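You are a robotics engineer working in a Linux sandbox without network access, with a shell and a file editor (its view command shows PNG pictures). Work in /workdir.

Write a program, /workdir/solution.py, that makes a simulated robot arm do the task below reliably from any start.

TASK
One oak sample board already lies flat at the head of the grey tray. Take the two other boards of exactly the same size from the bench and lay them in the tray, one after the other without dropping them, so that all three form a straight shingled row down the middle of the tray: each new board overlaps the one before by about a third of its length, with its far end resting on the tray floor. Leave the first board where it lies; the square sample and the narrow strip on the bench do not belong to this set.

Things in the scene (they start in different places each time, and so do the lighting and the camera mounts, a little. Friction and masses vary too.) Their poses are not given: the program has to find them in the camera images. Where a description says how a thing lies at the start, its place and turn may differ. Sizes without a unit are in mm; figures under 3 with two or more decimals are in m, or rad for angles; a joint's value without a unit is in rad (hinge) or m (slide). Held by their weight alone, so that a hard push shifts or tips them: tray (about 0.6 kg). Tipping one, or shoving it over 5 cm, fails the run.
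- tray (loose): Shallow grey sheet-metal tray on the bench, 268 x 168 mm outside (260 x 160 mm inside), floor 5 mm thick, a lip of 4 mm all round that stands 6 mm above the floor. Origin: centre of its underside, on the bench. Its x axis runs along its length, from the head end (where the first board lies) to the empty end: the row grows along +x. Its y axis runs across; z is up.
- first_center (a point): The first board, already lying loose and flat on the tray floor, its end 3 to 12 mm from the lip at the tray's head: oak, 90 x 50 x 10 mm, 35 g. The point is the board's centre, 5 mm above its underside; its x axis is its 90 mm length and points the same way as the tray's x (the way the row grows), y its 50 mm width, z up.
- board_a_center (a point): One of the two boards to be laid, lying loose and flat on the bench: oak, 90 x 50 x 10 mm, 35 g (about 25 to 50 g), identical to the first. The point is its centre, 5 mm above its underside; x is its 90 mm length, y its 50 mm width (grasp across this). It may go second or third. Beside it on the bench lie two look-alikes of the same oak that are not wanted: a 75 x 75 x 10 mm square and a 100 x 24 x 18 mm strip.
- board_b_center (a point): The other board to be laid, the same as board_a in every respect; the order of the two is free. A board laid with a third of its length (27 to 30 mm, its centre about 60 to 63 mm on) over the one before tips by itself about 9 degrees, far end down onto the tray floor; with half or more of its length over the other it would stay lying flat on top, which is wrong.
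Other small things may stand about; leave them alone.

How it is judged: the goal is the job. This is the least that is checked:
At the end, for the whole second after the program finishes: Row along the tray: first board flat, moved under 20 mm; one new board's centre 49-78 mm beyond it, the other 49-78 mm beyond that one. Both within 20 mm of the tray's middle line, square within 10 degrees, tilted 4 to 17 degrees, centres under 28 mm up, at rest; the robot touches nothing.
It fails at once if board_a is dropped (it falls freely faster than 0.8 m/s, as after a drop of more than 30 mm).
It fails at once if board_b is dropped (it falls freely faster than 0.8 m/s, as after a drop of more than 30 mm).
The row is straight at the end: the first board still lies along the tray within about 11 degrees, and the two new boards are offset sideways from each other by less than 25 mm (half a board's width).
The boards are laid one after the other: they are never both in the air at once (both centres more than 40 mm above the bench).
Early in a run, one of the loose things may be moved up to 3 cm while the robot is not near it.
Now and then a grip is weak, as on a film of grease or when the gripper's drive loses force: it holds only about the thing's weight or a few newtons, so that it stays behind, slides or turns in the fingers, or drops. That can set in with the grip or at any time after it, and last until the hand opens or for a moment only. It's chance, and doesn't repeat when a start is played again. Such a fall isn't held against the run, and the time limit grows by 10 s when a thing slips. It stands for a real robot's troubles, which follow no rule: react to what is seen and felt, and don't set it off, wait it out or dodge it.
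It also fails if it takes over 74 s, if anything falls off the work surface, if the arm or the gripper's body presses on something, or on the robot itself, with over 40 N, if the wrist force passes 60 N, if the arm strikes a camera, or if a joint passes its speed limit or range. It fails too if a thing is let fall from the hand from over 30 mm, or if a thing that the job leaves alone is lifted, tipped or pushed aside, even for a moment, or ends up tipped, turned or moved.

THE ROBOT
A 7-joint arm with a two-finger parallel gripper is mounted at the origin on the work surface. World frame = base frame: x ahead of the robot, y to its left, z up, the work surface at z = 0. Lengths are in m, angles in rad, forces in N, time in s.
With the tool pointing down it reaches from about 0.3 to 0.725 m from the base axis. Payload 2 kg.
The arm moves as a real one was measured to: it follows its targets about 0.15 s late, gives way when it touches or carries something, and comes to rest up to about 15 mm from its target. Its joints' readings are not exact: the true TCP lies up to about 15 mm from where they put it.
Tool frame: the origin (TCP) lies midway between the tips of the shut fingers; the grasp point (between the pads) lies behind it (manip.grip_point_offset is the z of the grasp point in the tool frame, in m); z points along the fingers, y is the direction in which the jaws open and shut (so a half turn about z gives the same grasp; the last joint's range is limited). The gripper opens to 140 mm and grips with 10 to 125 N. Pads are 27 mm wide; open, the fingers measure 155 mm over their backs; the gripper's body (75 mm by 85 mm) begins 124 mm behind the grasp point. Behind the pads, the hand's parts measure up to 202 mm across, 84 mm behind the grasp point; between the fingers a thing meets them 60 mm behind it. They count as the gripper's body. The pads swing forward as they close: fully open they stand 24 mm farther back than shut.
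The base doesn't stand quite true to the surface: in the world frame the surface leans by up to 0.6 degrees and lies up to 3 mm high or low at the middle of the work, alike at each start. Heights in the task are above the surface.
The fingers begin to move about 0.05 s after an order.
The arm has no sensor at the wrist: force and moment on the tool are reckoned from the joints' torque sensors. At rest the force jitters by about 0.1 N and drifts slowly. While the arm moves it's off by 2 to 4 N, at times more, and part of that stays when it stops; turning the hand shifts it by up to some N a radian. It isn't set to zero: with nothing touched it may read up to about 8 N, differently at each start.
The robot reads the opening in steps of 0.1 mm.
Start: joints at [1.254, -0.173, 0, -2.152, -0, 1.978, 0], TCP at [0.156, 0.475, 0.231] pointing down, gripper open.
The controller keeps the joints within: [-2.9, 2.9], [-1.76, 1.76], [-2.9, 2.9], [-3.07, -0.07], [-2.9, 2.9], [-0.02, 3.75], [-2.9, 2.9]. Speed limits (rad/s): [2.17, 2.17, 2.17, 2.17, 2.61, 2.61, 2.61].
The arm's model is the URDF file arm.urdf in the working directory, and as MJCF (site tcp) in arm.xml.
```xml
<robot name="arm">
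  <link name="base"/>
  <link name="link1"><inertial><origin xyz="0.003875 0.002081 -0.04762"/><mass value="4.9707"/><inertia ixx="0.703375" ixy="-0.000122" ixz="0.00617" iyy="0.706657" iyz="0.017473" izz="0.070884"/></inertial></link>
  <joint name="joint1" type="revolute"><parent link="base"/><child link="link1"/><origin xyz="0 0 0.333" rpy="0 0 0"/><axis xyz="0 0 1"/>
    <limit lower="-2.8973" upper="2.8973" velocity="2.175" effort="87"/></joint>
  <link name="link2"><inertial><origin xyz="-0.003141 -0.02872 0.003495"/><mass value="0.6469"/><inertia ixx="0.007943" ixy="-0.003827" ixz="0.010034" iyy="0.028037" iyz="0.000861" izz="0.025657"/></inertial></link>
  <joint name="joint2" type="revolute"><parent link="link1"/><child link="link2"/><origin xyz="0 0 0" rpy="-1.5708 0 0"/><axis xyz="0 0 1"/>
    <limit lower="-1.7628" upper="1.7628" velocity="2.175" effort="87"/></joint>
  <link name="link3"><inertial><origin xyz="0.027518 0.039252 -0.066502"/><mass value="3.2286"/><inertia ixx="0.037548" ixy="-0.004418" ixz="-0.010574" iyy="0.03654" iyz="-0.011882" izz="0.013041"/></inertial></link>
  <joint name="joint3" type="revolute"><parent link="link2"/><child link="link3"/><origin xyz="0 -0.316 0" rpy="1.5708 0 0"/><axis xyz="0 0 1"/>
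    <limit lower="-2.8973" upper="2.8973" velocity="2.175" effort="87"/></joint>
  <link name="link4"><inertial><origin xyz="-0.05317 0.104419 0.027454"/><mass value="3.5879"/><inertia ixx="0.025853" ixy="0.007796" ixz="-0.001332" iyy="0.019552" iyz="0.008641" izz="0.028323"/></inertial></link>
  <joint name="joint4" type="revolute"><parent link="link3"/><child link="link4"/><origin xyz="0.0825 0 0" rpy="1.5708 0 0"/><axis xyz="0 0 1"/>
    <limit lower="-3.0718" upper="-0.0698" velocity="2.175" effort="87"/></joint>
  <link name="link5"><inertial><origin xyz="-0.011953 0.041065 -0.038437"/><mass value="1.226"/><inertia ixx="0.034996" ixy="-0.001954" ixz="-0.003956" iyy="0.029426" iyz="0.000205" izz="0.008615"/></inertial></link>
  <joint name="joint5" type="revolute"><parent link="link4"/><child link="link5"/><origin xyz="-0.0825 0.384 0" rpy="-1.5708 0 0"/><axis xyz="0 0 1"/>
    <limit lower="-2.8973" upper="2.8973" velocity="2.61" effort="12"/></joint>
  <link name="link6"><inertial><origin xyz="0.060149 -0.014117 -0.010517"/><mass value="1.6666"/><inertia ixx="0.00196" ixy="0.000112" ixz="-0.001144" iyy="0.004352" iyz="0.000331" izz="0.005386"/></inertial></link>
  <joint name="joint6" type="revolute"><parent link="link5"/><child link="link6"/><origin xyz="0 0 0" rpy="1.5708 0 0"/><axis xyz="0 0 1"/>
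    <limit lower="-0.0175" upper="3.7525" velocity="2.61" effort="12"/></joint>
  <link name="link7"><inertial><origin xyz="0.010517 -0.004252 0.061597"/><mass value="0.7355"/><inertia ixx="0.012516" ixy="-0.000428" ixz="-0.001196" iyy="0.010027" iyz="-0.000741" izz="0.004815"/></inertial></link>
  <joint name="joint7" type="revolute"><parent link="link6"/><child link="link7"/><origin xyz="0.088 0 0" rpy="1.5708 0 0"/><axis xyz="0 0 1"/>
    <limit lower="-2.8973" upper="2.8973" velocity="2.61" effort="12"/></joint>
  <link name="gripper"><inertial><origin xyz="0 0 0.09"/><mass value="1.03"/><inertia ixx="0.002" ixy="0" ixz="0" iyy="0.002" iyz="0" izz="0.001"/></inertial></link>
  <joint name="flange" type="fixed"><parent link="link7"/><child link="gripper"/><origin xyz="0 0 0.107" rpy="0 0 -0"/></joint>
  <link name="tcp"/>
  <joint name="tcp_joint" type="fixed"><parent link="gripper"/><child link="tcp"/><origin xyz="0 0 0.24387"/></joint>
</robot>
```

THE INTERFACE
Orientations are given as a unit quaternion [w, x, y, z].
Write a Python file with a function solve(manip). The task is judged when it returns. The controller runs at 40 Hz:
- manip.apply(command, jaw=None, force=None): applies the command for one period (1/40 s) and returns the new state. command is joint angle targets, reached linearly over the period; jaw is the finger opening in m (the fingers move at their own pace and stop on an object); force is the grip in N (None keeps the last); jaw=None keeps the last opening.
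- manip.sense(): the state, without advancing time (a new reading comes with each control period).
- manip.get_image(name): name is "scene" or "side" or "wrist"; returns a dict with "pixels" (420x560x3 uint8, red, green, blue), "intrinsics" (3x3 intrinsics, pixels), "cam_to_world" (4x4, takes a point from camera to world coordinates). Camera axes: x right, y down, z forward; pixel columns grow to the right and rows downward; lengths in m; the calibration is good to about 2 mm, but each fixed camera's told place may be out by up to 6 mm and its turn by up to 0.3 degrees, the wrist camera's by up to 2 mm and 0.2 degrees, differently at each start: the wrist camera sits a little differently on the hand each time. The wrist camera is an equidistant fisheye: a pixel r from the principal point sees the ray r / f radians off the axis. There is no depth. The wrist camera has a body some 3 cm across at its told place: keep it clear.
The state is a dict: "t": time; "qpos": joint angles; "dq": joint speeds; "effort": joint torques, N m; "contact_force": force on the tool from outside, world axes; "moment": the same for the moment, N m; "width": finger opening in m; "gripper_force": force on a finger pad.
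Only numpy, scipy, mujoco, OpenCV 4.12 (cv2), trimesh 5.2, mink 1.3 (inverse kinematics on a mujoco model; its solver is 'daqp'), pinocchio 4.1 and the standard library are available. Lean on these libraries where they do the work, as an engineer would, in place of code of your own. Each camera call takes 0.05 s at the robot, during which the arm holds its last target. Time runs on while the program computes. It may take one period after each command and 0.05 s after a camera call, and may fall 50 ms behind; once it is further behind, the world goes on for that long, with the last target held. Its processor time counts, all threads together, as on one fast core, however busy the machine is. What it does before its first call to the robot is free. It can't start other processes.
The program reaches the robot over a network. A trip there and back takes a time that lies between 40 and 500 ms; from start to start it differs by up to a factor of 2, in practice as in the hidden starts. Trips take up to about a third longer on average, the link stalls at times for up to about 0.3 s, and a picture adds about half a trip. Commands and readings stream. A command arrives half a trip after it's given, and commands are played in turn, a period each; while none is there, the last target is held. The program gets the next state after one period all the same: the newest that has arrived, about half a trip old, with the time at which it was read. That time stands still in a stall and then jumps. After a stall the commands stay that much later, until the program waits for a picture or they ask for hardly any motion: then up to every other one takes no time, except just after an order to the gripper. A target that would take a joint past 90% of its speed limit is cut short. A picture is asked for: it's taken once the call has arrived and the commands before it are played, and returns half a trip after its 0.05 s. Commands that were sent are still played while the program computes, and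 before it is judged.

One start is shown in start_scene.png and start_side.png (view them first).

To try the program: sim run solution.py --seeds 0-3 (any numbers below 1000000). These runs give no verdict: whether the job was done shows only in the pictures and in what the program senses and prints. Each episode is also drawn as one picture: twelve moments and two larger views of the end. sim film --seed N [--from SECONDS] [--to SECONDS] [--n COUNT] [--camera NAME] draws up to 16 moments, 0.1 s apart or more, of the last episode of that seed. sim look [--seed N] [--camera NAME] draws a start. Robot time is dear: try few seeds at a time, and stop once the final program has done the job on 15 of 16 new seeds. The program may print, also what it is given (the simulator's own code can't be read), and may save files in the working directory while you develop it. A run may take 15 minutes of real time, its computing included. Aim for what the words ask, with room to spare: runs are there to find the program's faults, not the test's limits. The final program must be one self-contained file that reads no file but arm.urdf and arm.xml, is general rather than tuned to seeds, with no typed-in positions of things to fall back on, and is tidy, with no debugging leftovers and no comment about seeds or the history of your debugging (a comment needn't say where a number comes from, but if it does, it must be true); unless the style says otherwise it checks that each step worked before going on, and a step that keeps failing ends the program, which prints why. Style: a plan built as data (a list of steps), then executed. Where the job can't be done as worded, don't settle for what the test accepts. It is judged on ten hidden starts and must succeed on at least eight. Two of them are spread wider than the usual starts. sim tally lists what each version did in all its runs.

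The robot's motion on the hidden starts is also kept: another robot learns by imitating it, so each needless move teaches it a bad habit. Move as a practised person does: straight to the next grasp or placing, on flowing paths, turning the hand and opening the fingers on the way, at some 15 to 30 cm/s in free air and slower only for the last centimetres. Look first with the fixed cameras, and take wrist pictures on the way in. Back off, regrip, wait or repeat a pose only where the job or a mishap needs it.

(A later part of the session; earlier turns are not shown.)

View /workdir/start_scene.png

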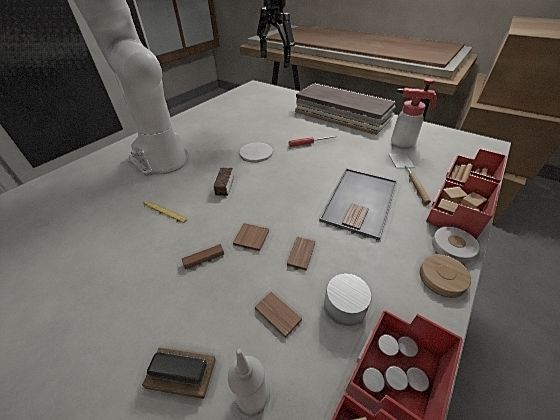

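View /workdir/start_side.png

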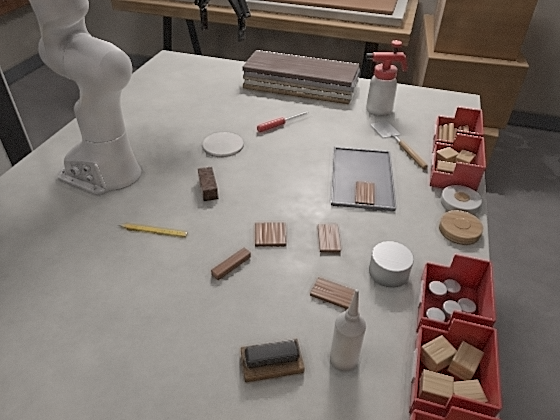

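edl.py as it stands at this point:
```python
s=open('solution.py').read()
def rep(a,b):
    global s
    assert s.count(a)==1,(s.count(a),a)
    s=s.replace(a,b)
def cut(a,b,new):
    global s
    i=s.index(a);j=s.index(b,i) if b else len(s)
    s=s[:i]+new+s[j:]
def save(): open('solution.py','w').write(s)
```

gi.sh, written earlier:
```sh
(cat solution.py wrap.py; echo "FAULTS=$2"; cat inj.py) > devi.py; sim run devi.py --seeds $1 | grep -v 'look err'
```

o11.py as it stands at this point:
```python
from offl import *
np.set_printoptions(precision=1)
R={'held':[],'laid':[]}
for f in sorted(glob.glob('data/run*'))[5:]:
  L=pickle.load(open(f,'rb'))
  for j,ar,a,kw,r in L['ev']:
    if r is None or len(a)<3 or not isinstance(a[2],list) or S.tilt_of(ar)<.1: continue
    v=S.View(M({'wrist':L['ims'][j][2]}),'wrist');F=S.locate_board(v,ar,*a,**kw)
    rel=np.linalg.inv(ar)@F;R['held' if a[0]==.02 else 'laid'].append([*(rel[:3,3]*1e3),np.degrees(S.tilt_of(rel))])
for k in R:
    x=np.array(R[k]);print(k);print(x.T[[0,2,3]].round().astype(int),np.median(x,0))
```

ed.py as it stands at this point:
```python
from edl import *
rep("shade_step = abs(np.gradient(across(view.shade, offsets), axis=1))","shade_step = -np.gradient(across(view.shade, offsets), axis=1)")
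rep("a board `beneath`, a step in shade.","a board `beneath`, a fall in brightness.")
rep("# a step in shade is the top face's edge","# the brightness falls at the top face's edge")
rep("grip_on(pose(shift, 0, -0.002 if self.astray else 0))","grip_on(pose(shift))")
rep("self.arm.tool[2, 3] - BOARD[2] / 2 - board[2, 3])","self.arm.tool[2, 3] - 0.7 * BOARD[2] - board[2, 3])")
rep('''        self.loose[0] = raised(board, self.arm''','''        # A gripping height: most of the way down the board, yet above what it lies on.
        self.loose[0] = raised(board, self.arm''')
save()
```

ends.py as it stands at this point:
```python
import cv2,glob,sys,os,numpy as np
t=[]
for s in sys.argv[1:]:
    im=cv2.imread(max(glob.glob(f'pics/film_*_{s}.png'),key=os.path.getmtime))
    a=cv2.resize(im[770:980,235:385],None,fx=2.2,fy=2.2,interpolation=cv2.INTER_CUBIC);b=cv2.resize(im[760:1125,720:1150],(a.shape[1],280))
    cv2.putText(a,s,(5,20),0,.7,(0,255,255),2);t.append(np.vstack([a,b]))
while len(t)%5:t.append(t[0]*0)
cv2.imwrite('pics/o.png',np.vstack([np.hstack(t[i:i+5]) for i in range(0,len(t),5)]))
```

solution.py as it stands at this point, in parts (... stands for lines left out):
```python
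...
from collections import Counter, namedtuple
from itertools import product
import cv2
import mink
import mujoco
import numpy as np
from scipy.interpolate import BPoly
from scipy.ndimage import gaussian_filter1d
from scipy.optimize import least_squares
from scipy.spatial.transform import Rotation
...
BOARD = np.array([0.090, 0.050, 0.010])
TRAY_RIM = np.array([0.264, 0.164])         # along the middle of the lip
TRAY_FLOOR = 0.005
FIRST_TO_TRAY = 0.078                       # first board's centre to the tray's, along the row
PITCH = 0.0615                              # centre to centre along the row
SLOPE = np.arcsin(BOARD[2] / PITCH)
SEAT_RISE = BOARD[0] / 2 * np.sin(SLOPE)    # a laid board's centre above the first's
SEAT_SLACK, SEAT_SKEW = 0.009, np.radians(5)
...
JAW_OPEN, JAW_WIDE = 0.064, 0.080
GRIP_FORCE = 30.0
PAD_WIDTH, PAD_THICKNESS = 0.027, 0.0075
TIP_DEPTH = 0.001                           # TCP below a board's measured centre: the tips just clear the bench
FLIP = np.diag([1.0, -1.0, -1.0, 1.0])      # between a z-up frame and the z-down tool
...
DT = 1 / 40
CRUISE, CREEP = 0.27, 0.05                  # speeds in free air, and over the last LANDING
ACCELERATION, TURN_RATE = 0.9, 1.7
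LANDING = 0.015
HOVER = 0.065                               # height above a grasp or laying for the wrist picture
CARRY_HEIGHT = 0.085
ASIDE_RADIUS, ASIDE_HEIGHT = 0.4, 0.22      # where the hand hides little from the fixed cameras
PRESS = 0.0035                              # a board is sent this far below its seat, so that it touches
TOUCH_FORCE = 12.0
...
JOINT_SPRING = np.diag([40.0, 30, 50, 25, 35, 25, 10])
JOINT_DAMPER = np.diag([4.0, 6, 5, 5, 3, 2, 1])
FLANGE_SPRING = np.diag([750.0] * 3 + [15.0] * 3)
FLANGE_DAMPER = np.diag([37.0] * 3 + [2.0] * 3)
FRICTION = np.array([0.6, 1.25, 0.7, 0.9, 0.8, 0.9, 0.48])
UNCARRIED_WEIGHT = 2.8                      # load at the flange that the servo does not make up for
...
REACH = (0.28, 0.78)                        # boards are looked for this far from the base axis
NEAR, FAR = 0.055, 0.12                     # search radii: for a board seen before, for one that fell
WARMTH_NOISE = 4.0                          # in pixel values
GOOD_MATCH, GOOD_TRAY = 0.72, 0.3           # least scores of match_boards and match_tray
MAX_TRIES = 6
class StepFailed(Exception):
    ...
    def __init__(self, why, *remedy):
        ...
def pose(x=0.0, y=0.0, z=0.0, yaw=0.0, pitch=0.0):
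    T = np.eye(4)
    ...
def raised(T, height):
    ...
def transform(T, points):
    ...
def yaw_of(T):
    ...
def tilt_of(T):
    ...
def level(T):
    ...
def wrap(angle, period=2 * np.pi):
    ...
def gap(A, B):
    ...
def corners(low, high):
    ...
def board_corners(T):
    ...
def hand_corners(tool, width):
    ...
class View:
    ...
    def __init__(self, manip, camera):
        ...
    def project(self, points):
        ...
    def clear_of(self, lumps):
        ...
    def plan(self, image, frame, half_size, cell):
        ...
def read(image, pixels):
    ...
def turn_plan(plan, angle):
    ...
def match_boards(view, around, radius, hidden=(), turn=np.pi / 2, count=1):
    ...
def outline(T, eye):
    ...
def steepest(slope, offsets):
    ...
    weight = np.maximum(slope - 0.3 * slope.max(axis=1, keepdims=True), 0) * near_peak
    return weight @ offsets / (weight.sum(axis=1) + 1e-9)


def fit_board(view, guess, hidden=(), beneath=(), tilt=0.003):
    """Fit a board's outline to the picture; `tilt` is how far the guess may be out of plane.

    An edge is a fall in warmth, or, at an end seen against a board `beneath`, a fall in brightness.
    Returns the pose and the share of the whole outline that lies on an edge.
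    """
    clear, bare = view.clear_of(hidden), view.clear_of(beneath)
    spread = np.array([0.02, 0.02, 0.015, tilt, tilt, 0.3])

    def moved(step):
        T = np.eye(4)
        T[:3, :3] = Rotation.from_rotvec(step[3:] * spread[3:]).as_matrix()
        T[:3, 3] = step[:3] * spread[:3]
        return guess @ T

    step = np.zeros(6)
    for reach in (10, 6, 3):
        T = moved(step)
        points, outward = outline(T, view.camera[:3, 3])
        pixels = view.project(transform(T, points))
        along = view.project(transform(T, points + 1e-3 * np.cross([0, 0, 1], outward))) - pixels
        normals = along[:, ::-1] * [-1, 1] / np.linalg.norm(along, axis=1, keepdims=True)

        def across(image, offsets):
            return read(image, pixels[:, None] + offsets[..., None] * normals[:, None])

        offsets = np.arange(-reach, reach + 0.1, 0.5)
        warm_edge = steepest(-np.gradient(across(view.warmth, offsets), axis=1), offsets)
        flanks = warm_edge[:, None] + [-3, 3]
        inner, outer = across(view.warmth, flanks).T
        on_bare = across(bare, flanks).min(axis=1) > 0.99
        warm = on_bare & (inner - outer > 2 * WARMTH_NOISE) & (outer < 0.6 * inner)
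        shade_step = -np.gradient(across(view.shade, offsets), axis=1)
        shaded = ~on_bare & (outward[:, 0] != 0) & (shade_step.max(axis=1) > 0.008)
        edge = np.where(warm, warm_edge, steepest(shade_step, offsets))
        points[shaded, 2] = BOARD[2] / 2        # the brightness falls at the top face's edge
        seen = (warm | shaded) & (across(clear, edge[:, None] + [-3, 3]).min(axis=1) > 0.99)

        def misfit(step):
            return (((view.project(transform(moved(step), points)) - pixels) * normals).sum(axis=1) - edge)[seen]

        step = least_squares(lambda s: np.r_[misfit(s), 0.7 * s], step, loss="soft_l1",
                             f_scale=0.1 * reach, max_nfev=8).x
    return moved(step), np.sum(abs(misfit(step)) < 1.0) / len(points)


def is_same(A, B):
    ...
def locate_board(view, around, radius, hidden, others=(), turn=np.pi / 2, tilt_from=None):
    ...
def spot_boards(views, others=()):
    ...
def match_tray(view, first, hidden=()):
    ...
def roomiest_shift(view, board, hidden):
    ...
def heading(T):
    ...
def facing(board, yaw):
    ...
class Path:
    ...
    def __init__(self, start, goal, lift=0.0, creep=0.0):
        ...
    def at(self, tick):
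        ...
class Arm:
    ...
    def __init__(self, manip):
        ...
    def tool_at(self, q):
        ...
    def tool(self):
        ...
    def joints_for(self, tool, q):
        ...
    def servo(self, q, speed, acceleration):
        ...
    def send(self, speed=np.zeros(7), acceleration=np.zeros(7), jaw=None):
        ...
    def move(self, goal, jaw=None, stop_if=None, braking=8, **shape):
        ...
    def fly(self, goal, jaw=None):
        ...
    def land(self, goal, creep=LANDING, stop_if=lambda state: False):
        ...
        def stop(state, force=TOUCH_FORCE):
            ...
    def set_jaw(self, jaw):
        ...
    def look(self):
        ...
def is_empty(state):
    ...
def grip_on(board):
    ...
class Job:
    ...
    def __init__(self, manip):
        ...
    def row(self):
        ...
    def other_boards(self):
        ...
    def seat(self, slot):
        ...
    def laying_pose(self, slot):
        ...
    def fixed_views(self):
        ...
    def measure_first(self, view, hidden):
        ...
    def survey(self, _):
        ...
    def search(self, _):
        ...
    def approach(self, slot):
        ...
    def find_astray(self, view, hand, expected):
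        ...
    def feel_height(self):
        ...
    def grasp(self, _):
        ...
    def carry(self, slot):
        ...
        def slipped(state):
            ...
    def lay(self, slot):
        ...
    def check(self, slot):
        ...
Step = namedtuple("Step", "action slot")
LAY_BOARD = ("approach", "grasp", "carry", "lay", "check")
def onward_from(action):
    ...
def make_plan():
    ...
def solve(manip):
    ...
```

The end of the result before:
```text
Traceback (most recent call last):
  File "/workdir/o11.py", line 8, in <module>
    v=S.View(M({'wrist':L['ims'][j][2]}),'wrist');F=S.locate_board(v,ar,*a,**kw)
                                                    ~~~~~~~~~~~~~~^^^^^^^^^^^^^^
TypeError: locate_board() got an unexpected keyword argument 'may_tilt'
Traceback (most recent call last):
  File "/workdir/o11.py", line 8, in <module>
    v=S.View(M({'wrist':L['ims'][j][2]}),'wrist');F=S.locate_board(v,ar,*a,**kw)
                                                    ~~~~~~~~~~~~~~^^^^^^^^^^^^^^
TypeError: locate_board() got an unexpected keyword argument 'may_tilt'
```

```bash
cd /workdir; sed -i "s/    if r is None or len(a)<3/    if 'may_tilt' in kw: kw={'turn':0.,'tilt_from':.175} if a[0]==.02 else {}\n    if r is None or len(a)<3/" o11.py; echo signed; python o11.py; mkdir -p old; sed 's/shade_step = -np.gradient(across(view.shade, offsets), axis=1)/shade_step = abs(np.gradient(across(view.shade, offsets), axis=1))/' solution.py > old/solution.py; cp o11.py offl.py old/; echo unsigned; python old/o11.py
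```

```text
signed
held
[[  1   1   2  -1   4   3   2   1   0   2  -1   9   2   7   0   4   4  -1   3   0]
 [  0   1   1   0  -2  -2  -1   0   1  -3   1 -20  -2 -12   3 -10  -2   7   0  -1]
 [  0   0   0   0   0   0   0   0   0   0   0  19   0   0   0  14   0   0   0   0]] [ 1.8  0.4 -0.4  0. ]
laid
[[ -3  -3  -5  -4  -2  -3  -1  -3 -25   0  11  -2  -1  -2   0  -1   0   0  -2  -2]
 [  1  -1   0  -2  -2  -2  -1   0   3  -2   0  -1  -1  -2   1   0  -1  -1   0   0]
 [  0   0   0   0   0   0   0   0   0   0   0   0   0   0   0   0   0   0   0   0]] [-1.9 -1.3 -0.6  0.1]
unsigned
held
[[  0  -1   2  -1   2   1   0   0  -2   0  -3   8   1   7   0   2   2  -1   2   0]
 [  2   5   1   0   2   2   3   2   5   1   4 -13  -1 -12   3  -1   1   8   0  -1]
 [  0   0   0   0   0   0   0   0   0   0   0   0   0   0   0   0   0   0   0   0]] [0.4 0.3 1.6 0. ]
laid
[[ -3  -3  -5  -4  -2  -3  -1  -3 -25   0  11  -3  -1  -3   0  -1   0   0  -2  -9]
 [  0   0   0  -2  -2  -2  -1   0   3  -1   1  -1  -1   0   1   0  -1  -1   0  15]
 [  0   0   0   0   0   0   0   0   0   0   0   0   0   0   0   0   0   0   0   0]] [-2.4 -1.3 -0.3  0.1]
```

```bash
cd /workdir; for w in 0.4 0.6 0.75; do sed "s/shade_step = -np.gradient(across(view.shade, offsets), axis=1)/shade_step = -np.gradient(across(view.shade, offsets), axis=1); shade_step=np.maximum(shade_step,-$w*shade_step)/" solution.py > old/solution.py; rm -rf old/__pycache__; echo $w; python old/o11.py; done
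```

```text
0.4
held
[[  0   0   2  -1   4   2   2   1  -1   2  -1   9   1   7   0   2   2  -1   3   0]
 [  2   3   1   0  -1   1   0   0   2  -3   1 -13  -1 -12   3   0   1   8   0  -1]
 [  0   0   0   0   0   0   0   0   0   0   0   0   0   0   0   0   0   0   0   0]] [1.4 0.4 0.3 0. ]
laid
[[ -3  -3  -5  -4  -2  -3  -1  -3 -25   0  11  -2  -1  -2   0  -1   0   0  -2  -2]
 [  1  -1   0  -2  -2  -2  -1   0   3  -2   0  -1  -1  -2   1   0  -1  -1   0   0]
 [  0   0   0   0   0   0   0   0   0   0   0   0   0   0   0   0   0   0   0   0]] [-1.9 -1.3 -0.6  0.1]
0.6
held
[[  0  -1   2  -1   2   1   1   1  -1   2  -2   8   1   7   0   2   2  -1   3   0]
 [  2   4   1   0   1   2   2   1   3  -2   1 -13  -1 -12   3   0   1   8   0  -1]
 [  0   0   0   0   0   0   0   0   0   0   0   0   0   0   0   0   0   0   0   0]] [1.2 0.4 1.  0. ]
laid
[[ -3  -3  -5  -4  -2  -3  -1  -3 -25   0  11  -2  -1  -2   0  -1   0   0  -2  -2]
 [  1  -1   0  -2  -2  -2  -1   0   3  -1   0  -1  -1  -2   1   0  -1  -1   0   0]
 [  0   0   0   0   0   0   0   0   0   0   0   0   0   0   0   0   0   0   0   0]] [-2.  -1.3 -0.6  0.1]
0.75
held
[[  0  -1   2  -1   2   1   0   1  -2   2  -2   8   1   7   0   2   2  -1   3   0]
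 [  2   4   2   0   2   2   3   1   4  -2   1 -13  -1 -12   3   0   1   8   0  -1]
 [  0   0   0   0   0   0   0   0   0   0   0   0   0   0   0   0   0   0   0   0]] [1.1 0.3 1.  0. ]
laid
[[ -3  -3  -5  -4  -2  -3  -1  -3 -25   0  11  -2  -1  -2   0  -1   0   0  -2  -2]
 [  0  -1   0  -2  -2  -2  -1   0   3  -1   0  -1  -1  -2   1   0  -1  -1   0   0]
 [  0   0   0   0   0   0   0   0   0   0   0   0   0   0   0   0   0   0   0   0]] [-2.  -1.3 -0.6  0.1]
```

```bash
cd /workdir; cat > ed.py <<'E'
from edl import *
rep("        shade_step = -np.gradient(across(view.shade, offsets), axis=1)\n","""        darkening = -np.gradient(across(view.shade, offsets), axis=1)
        shade_step = np.maximum(darkening, -0.6 * darkening)    # a brightening may be the end of a shadow
""")
rep("a board `beneath`, a fall in brightness.","a board `beneath`, a step in shade.")
rep("# the brightness falls at the top face's edge","# a step in shade is the top face's edge")
save()
E
python ed.py; sim run solution.py --seeds 200-207 | grep -v -e drawn -e printed: | sed 's/peaks (.*): //'
```

```text
seed 200: ran (21.0 s, 0.47 s of it while the program computed)
  {'wrist_N': 7.48, 'joint_speed': 0.4}
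    Board 2 lies 60 mm on, -1 mm off the middle line, turned -0.8 degrees.
    Board 3 lies 62 mm on, -2 mm off the middle line, turned +0.5 degrees.
    The three boards lie in a shingled row.
seed 201: ran (21.12 s, 0.48 s of it while the program computed)
  {'wrist_N': 7.05, 'joint_speed': 0.52}
    Board 2 lies 60 mm on, +1 mm off the middle line, turned +0.2 degrees.
    Board 3 lies 60 mm on, -1 mm off the middle line, turned -0.4 degrees.
    The three boards lie in a shingled row.
seed 202: ran (21.24 s, 0.46 s of it while the program computed)
  {'wrist_N': 7.72, 'joint_speed': 0.48}
    Board 2 lies 60 mm on, -1 mm off the middle line, turned -0.6 degrees.
    Board 3 lies 59 mm on, -2 mm off the middle line, turned -0.2 degrees.
    The three boards lie in a shingled row.
seed 203: ran (21.51 s, 0.49 s of it while the program computed)
  {'wrist_N': 10.66, 'joint_speed': 0.3}
    Board 2 lies 62 mm on, +1 mm off the middle line, turned +0.7 degrees.
    Board 3 lies 57 mm on, -6 mm off the middle line, turned +0.0 degrees.
    The three boards lie in a shingled row.
seed 204: ran (21.92 s, 0.46 s of it while the program computed)
  {'wrist_N': 7.22, 'joint_speed': 0.44}
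    Board 2 lies 60 mm on, -1 mm off the middle line, turned +0.0 degrees.
    Board 3 lies 61 mm on, -2 mm off the middle line, turned +0.3 degrees.
    The three boards lie in a shingled row.
seed 205: ran (20.01 s, 0.44 s of it while the program computed)
  {'wrist_N': 6.83, 'joint_speed': 0.49}
    Board 2 lies 58 mm on, -4 mm off the middle line, turned +0.4 degrees.
    Board 3 lies 58 mm on, -4 mm off the middle line, turned -0.3 degrees.
    The three boards lie in a shingled row.
seed 206: ran (20.51 s, 0.44 s of it while the program computed)
  {'wrist_N': 6.87, 'joint_speed': 0.43}
    Board 2 lies 61 mm on, -2 mm off the middle line, turned +0.7 degrees.
    Board 3 lies 60 mm on, -2 mm off the middle line, turned +0.1 degrees.
    The three boards lie in a shingled row.
seed 207: ran (19.84 s, 0.45 s of it while the program computed)
  {'wrist_N': 7.24, 'joint_speed': 0.43}
    Board 2 lies 59 mm on, -1 mm off the middle line, turned -0.2 degrees.
    Board 3 lies 59 mm on, -2 mm off the middle line, turned -0.6 degrees.
    The three boards lie in a shingled row.
8 run
```

```bash
cd /workdir; sim run solution.py --seeds 208-215 | grep -v -e drawn -e printed: | sed 's/peaks (.*): //'; sed -i 's/%5/%8/;s/i+5/i+8/;s/len(t),5/len(t),8/;s/fx=2.2,fy=2.2/fx=1.6,fy=1.6/;s/,280))/,204))/' ends.py; python ends.py $(seq 200 215)
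```

View /workdir/pics/o.png

```text
seed 208: ran (21.02 s, 0.49 s of it while the program computed)
  {'wrist_N': 7.76, 'joint_speed': 0.49}
    Board 2 lies 60 mm on, +2 mm off the middle line, turned -0.1 degrees.
    Board 3 lies 60 mm on, -2 mm off the middle line, turned -0.6 degrees.
    The three boards lie in a shingled row.
seed 209: ran (21.95 s, 0.48 s of it while the program computed)
  {'wrist_N': 6.0, 'joint_speed': 0.34}
    Board 2 lies 60 mm on, -1 mm off the middle line, turned +0.3 degrees.
    Board 3 lies 60 mm on, -2 mm off the middle line, turned +0.1 degrees.
    The three boards lie in a shingled row.
seed 210: ran (22.48 s, 0.48 s of it while the program computed)
  {'wrist_N': 7.0, 'joint_speed': 0.42}
    Board 2 lies 59 mm on, +0 mm off the middle line, turned -0.4 degrees.
    Board 3 lies 59 mm on, -1 mm off the middle line, turned -1.0 degrees.
    The three boards lie in a shingled row.
seed 211: ran (19.55 s, 0.48 s of it while the program computed)
  {'wrist_N': 7.51, 'joint_speed': 0.39}
    Board 2 lies 59 mm on, +2 mm off the middle line, turned -0.2 degrees.
    Board 3 lies 60 mm on, -1 mm off the middle line, turned -0.2 degrees.
    The three boards lie in a shingled row.
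seed 212: ran (20.62 s, 0.43 s of it while the program computed)
  {'wrist_N': 10.22, 'joint_speed': 0.41}
    Board 2 lies 60 mm on, -4 mm off the middle line, turned -0.3 degrees.
    Board 3 lies 62 mm on, -1 mm off the middle line, turned +0.4 degrees.
    The three boards lie in a shingled row.
seed 213: ran (20.41 s, 0.46 s of it while the program computed)
  {'wrist_N': 8.81, 'joint_speed': 0.3}
    Board 2 lies 61 mm on, +0 mm off the middle line, turned -0.3 degrees.
    Board 3 lies 61 mm on, -2 mm off the middle line, turned +0.1 degrees.
    The three boards lie in a shingled row.
seed 214: ran (22.17 s, 0.42 s of it while the program computed)
  {'wrist_N': 6.28, 'joint_speed': 0.37}
    Board 2 lies 60 mm on, -0 mm off the middle line, turned -0.1 degrees.
    Board 3 lies 60 mm on, -2 mm off the middle line, turned -0.0 degrees.
    The three boards lie in a shingled row.
seed 215: ran (20.97 s, 0.47 s of it while the program computed)
  {'wrist_N': 9.55, 'joint_speed': 0.46}
    Board 2 lies 61 mm on, -4 mm off the middle line, turned +0.8 degrees.
    Board 3 lies 61 mm on, -1 mm off the middle line, turned +0.4 degrees.
    The three boards lie in a shingled row.
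8 run
```

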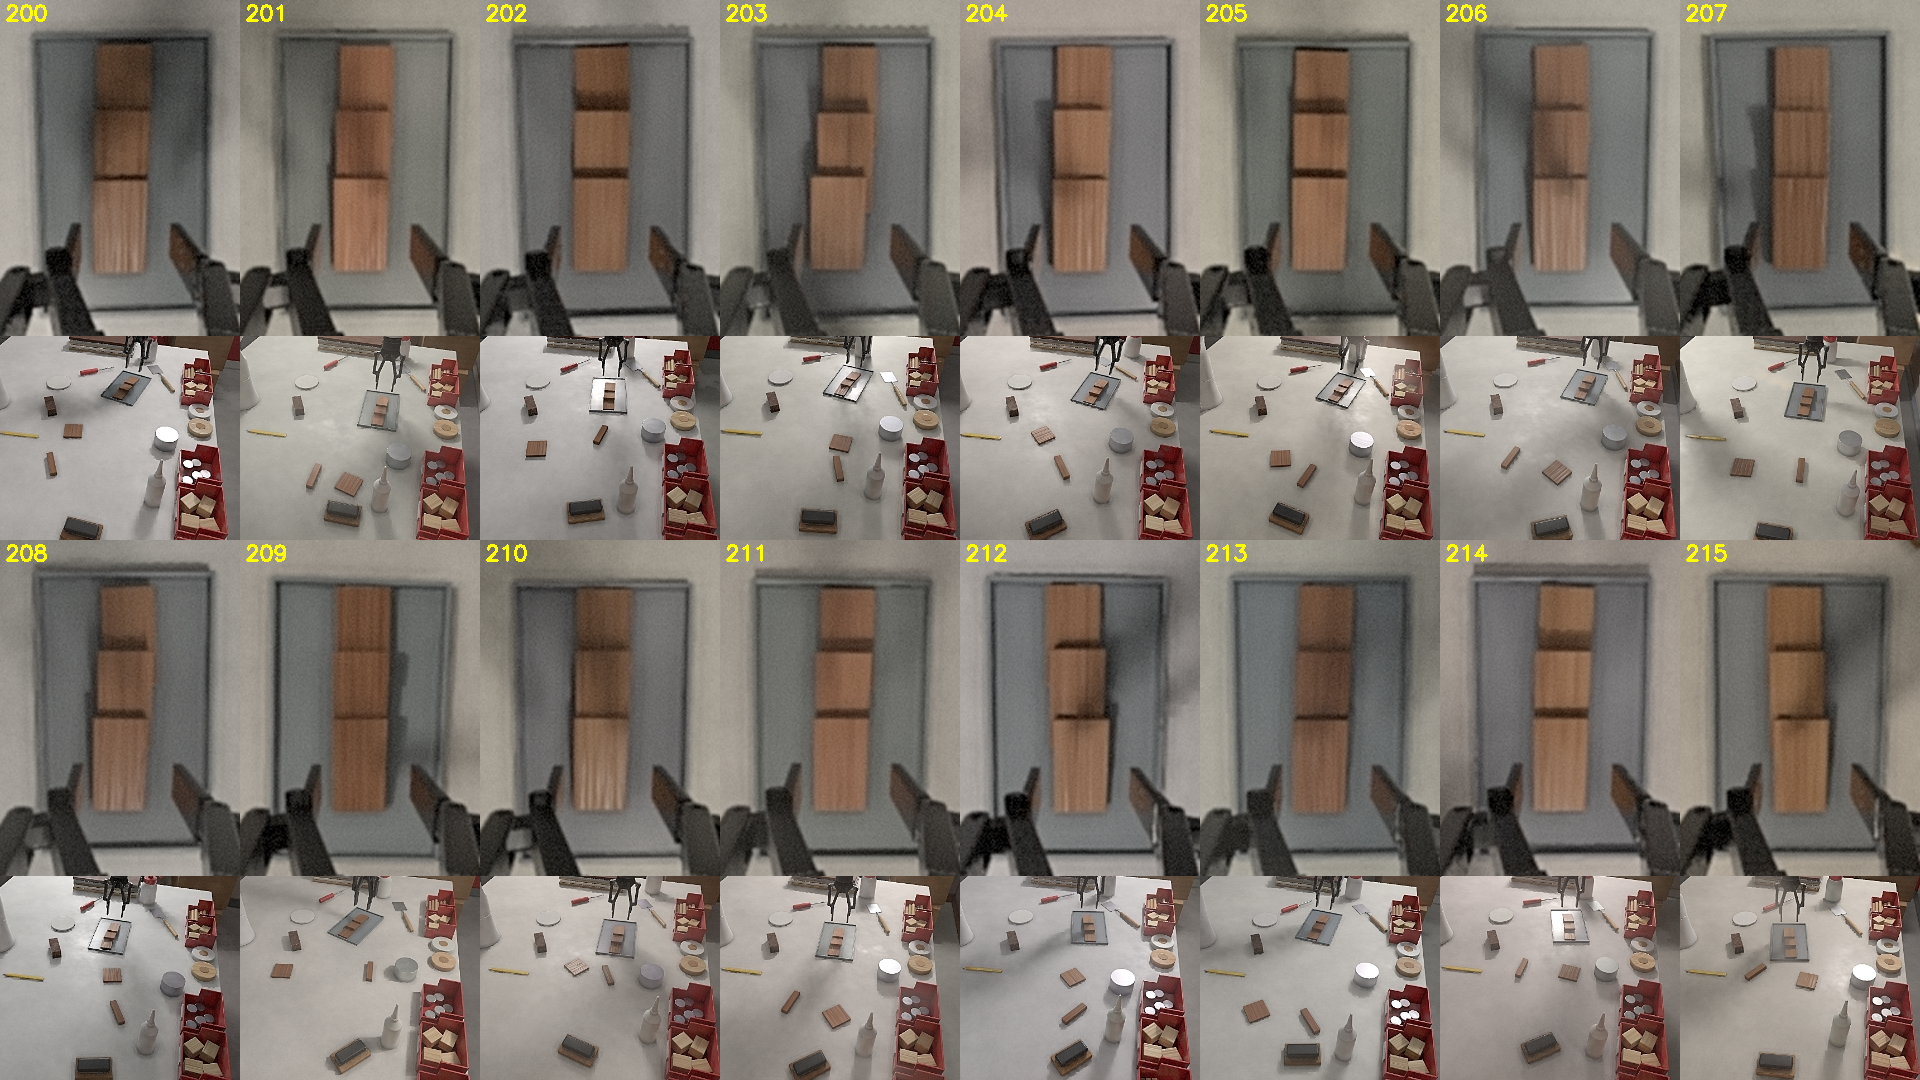

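```bash
cd /workdir; python - <<'E'
import cv2,glob,numpy as np
t=[]
for s in range(200,216):
    im=cv2.imread(glob.glob(f'pics/film_*_{s}.png')[0]).astype('f4')
    a,b=im[:225,:300],im[450:675,900:1200]
    d=np.clip(128+2*(cv2.GaussianBlur(b,(0,0),.7)-cv2.GaussianBlur(a,(0,0),.7)),0,255)
    t.append(cv2.resize(d[50:,60:].astype('u1'),None,fx=1.7,fy=1.7))
cv2.imwrite('pics/o.png',np.vstack([np.hstack(t[i:i+4]) for i in range(0,16,4)]))
E
bash gi.sh 15 "{1:('drop',0.06),2:('mis',(0.012,0.012,0.0,0.2))}" | grep -v -e locate -e tray; sim tally solution.py | tail -22
```

View /workdir/pics/o.png

```text
seed 15: ran (38.4 s, 0.85 s of it while the program computed)
  peaks (forces smoothed over 0.04 s; joint_speed as a share of its limit): {'wrist_N': 10.11, 'joint_speed': 0.54}
  printed:
    survey 0 t=0.0 w=140.0 gf=0
    approach 1 t=4.0 w=64.1 gf=0
    grasp 1 t=5.3 w=48.1 gf=31 err [ 1.1 -0.2  0.9] dF [ 1.  -0.7  0.4] shift 0
    carry 1 t=7.6 w=0.0 gf=0
    carry (slot 1) failed: the board slipped from the fingers
    approach 1 t=8.2 w=64.1 gf=0
    approach (slot 1) failed: the board is not under the hand
    search 1 t=10.2 w=64.1 gf=0
    approach 1 t=15.3 w=80.0 gf=0
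    grasp 1 t=16.4 w=50.2 gf=28 err [ 1.  -0.8  0.8] dF [-0.7  1.2  1.1] shift 0
    carry 1 t=17.6 w=49.5 gf=8
    lay 1 t=19.0 w=63.9 gf=0 err [0.1 0.4 1. ] dF [-1.3 -0.7  1. ] shift 2
    Board 2 lies 62 mm on, -4 mm off the middle line, turned -0.4 degrees.
    check 1 t=20.0 w=64.1 gf=0
    approach 2 t=22.1 w=64.1 gf=0
    grasp 2 t=23.4 w=48.2 gf=31 err [ 0.5 -1.   0.4] dF [-1.1  1.2 -2.1] shift 0
    carry 2 t=26.1 w=48.2 gf=31
    lay 2 t=27.5 w=63.9 gf=0 err [-0.4  0.4  0.9] dF [-0.5 -0.8  0.5] shift 14
    check 2 t=28.6 w=64.1 gf=0
    check (slot 2) failed: the board lies off its seat
    approach 2 t=32.1 w=63.9 gf=0
    grasp 2 t=33.1 w=48.1 gf=30 err [-1.  -0.3  1.4] dF [-0.4 -1.   2.7] shift 0
    carry 2 t=34.2 w=48.1 gf=30
    lay 2 t=36.0 w=63.9 gf=0 err [ 0.5 -0.2  1.2] dF [ 1.1  0.8 -1.1] shift -3
    Board 3 lies 61 mm on, -2 mm off the middle line, turned +0.3 degrees.
    check 2 t=37.0 w=64.1 gf=0
    The three boards lie in a shingled row.
    data/run_216471_16004.pkl
seed 15 drawn, picture: /workdir/pics/film_56_15.png
1 run
versions 1-4: 14 runs
version 5, dev.py: 4 runs, on seeds 2-5; peak wrist force 17 N, highest fall 0 mm, largest shift of a thing to be left alone 1 mm
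version 6, dev.py: 4 runs, on seeds 6-9; peak wrist force 10 N, highest fall 0 mm, largest shift of a thing to be left alone 2 mm
version 7, devi.py: 1 runs, on seeds 12; peak wrist force 8 N, highest fall 2 mm, largest shift of a thing to be left alone 0 mm
version 8, devi.py: 1 runs, on seeds 13; peak wrist force 6 N, highest fall 39 mm, largest shift of a thing to be left alone 1 mm
version 9, devi.py: 1 runs, on seeds 13; peak wrist force 6 N, highest fall 43 mm, largest shift of a thing to be left alone 2 mm
version 10, devi.py: 1 runs, on seeds 14; peak wrist force 13 N, highest fall 44 mm, largest shift of a thing to be left alone 5 mm
version 11, devi.py: 1 runs, on seeds 13; peak wrist force 11 N, highest fall 44 mm, largest shift of a thing to be left alone 4 mm
version 12, devi.py: 1 runs, on seeds 15; peak wrist force 10 N, highest fall 45 mm, largest shift of a thing to be left alone 3 mm
version 13, solution.py: 10 runs, on seeds 100-109; peak wrist force 11 N, highest fall 0 mm, largest shift of a thing to be left alone 1 mm
version 14, dev.py: 1 runs, on seeds 108; peak wrist force 9 N, highest fall 0 mm, largest shift of a thing to be left alone 0 mm
version 15, solution.py as it stands: 16 runs, on seeds 200-215; peak wrist force 11 N, highest fall 0 mm, largest shift of a thing to be left alone 1 mm
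version 16, devi.py: 1 runs, on seeds 15; peak wrist force 10 N, highest fall 32 mm, largest shift of a thing to be left alone 2 mm
```

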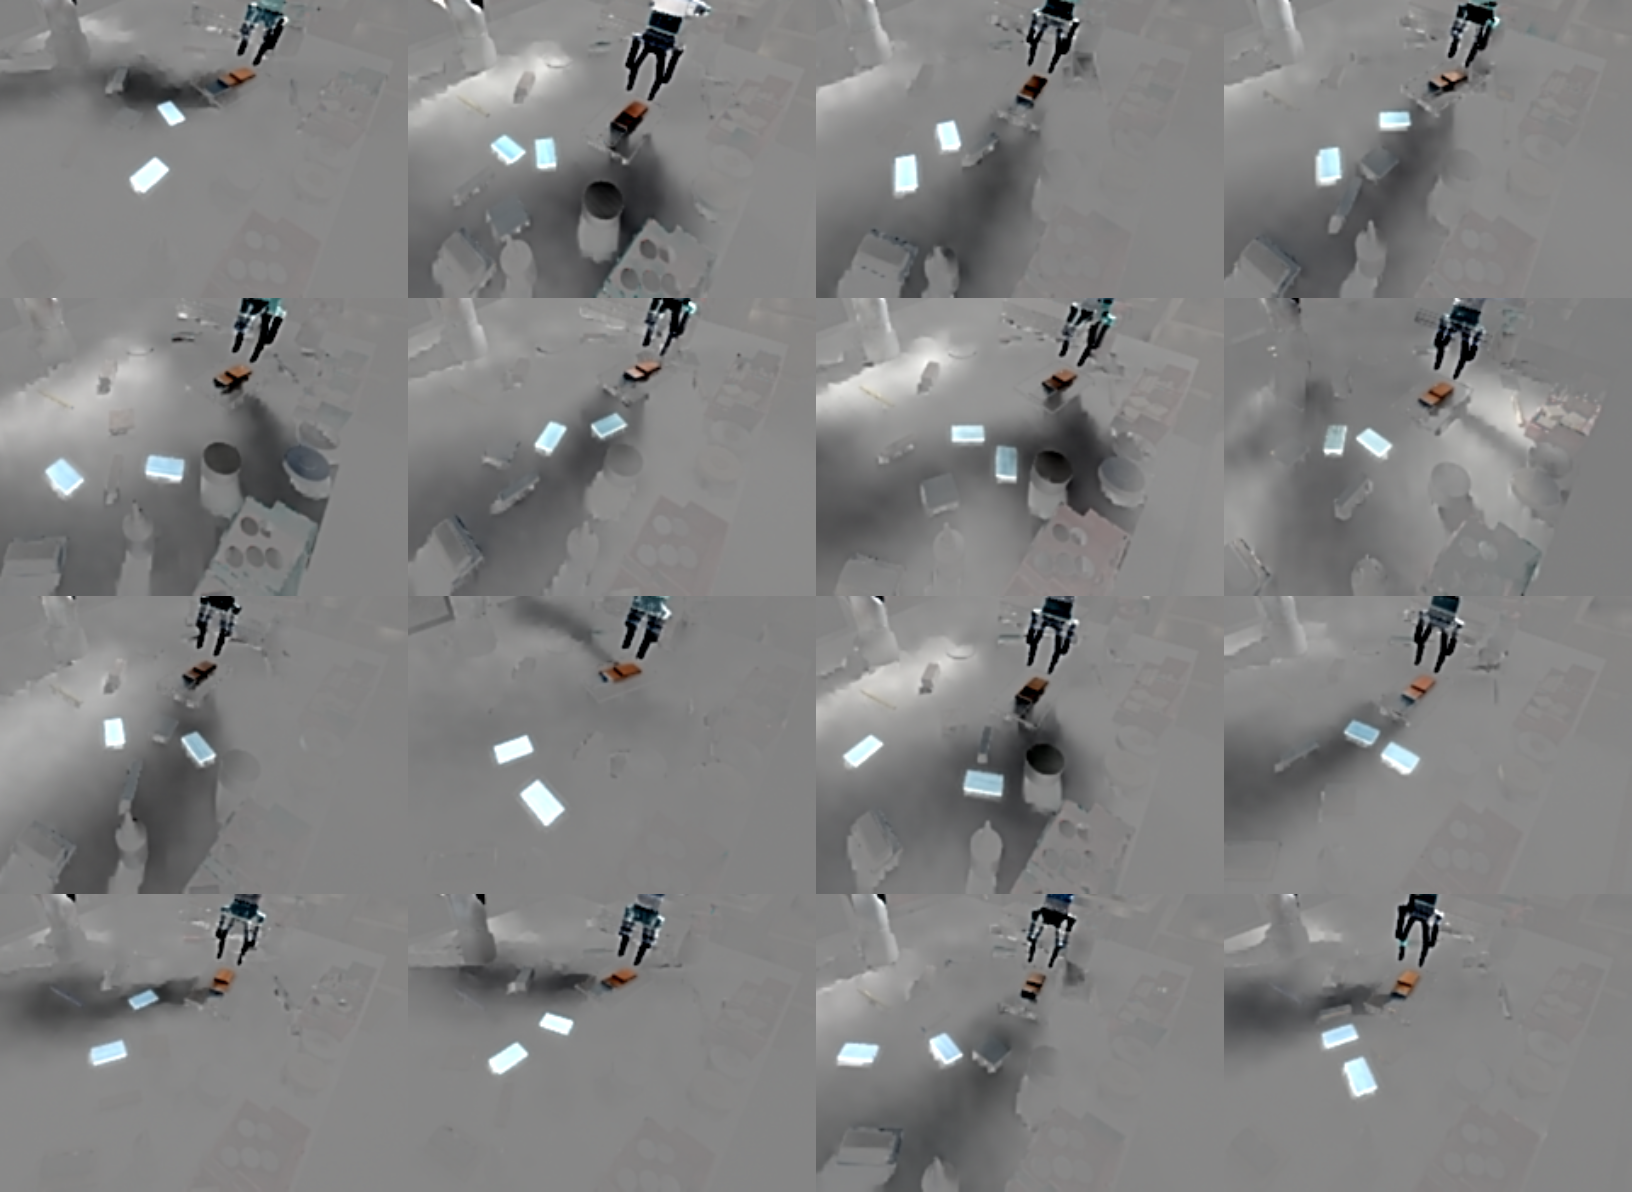

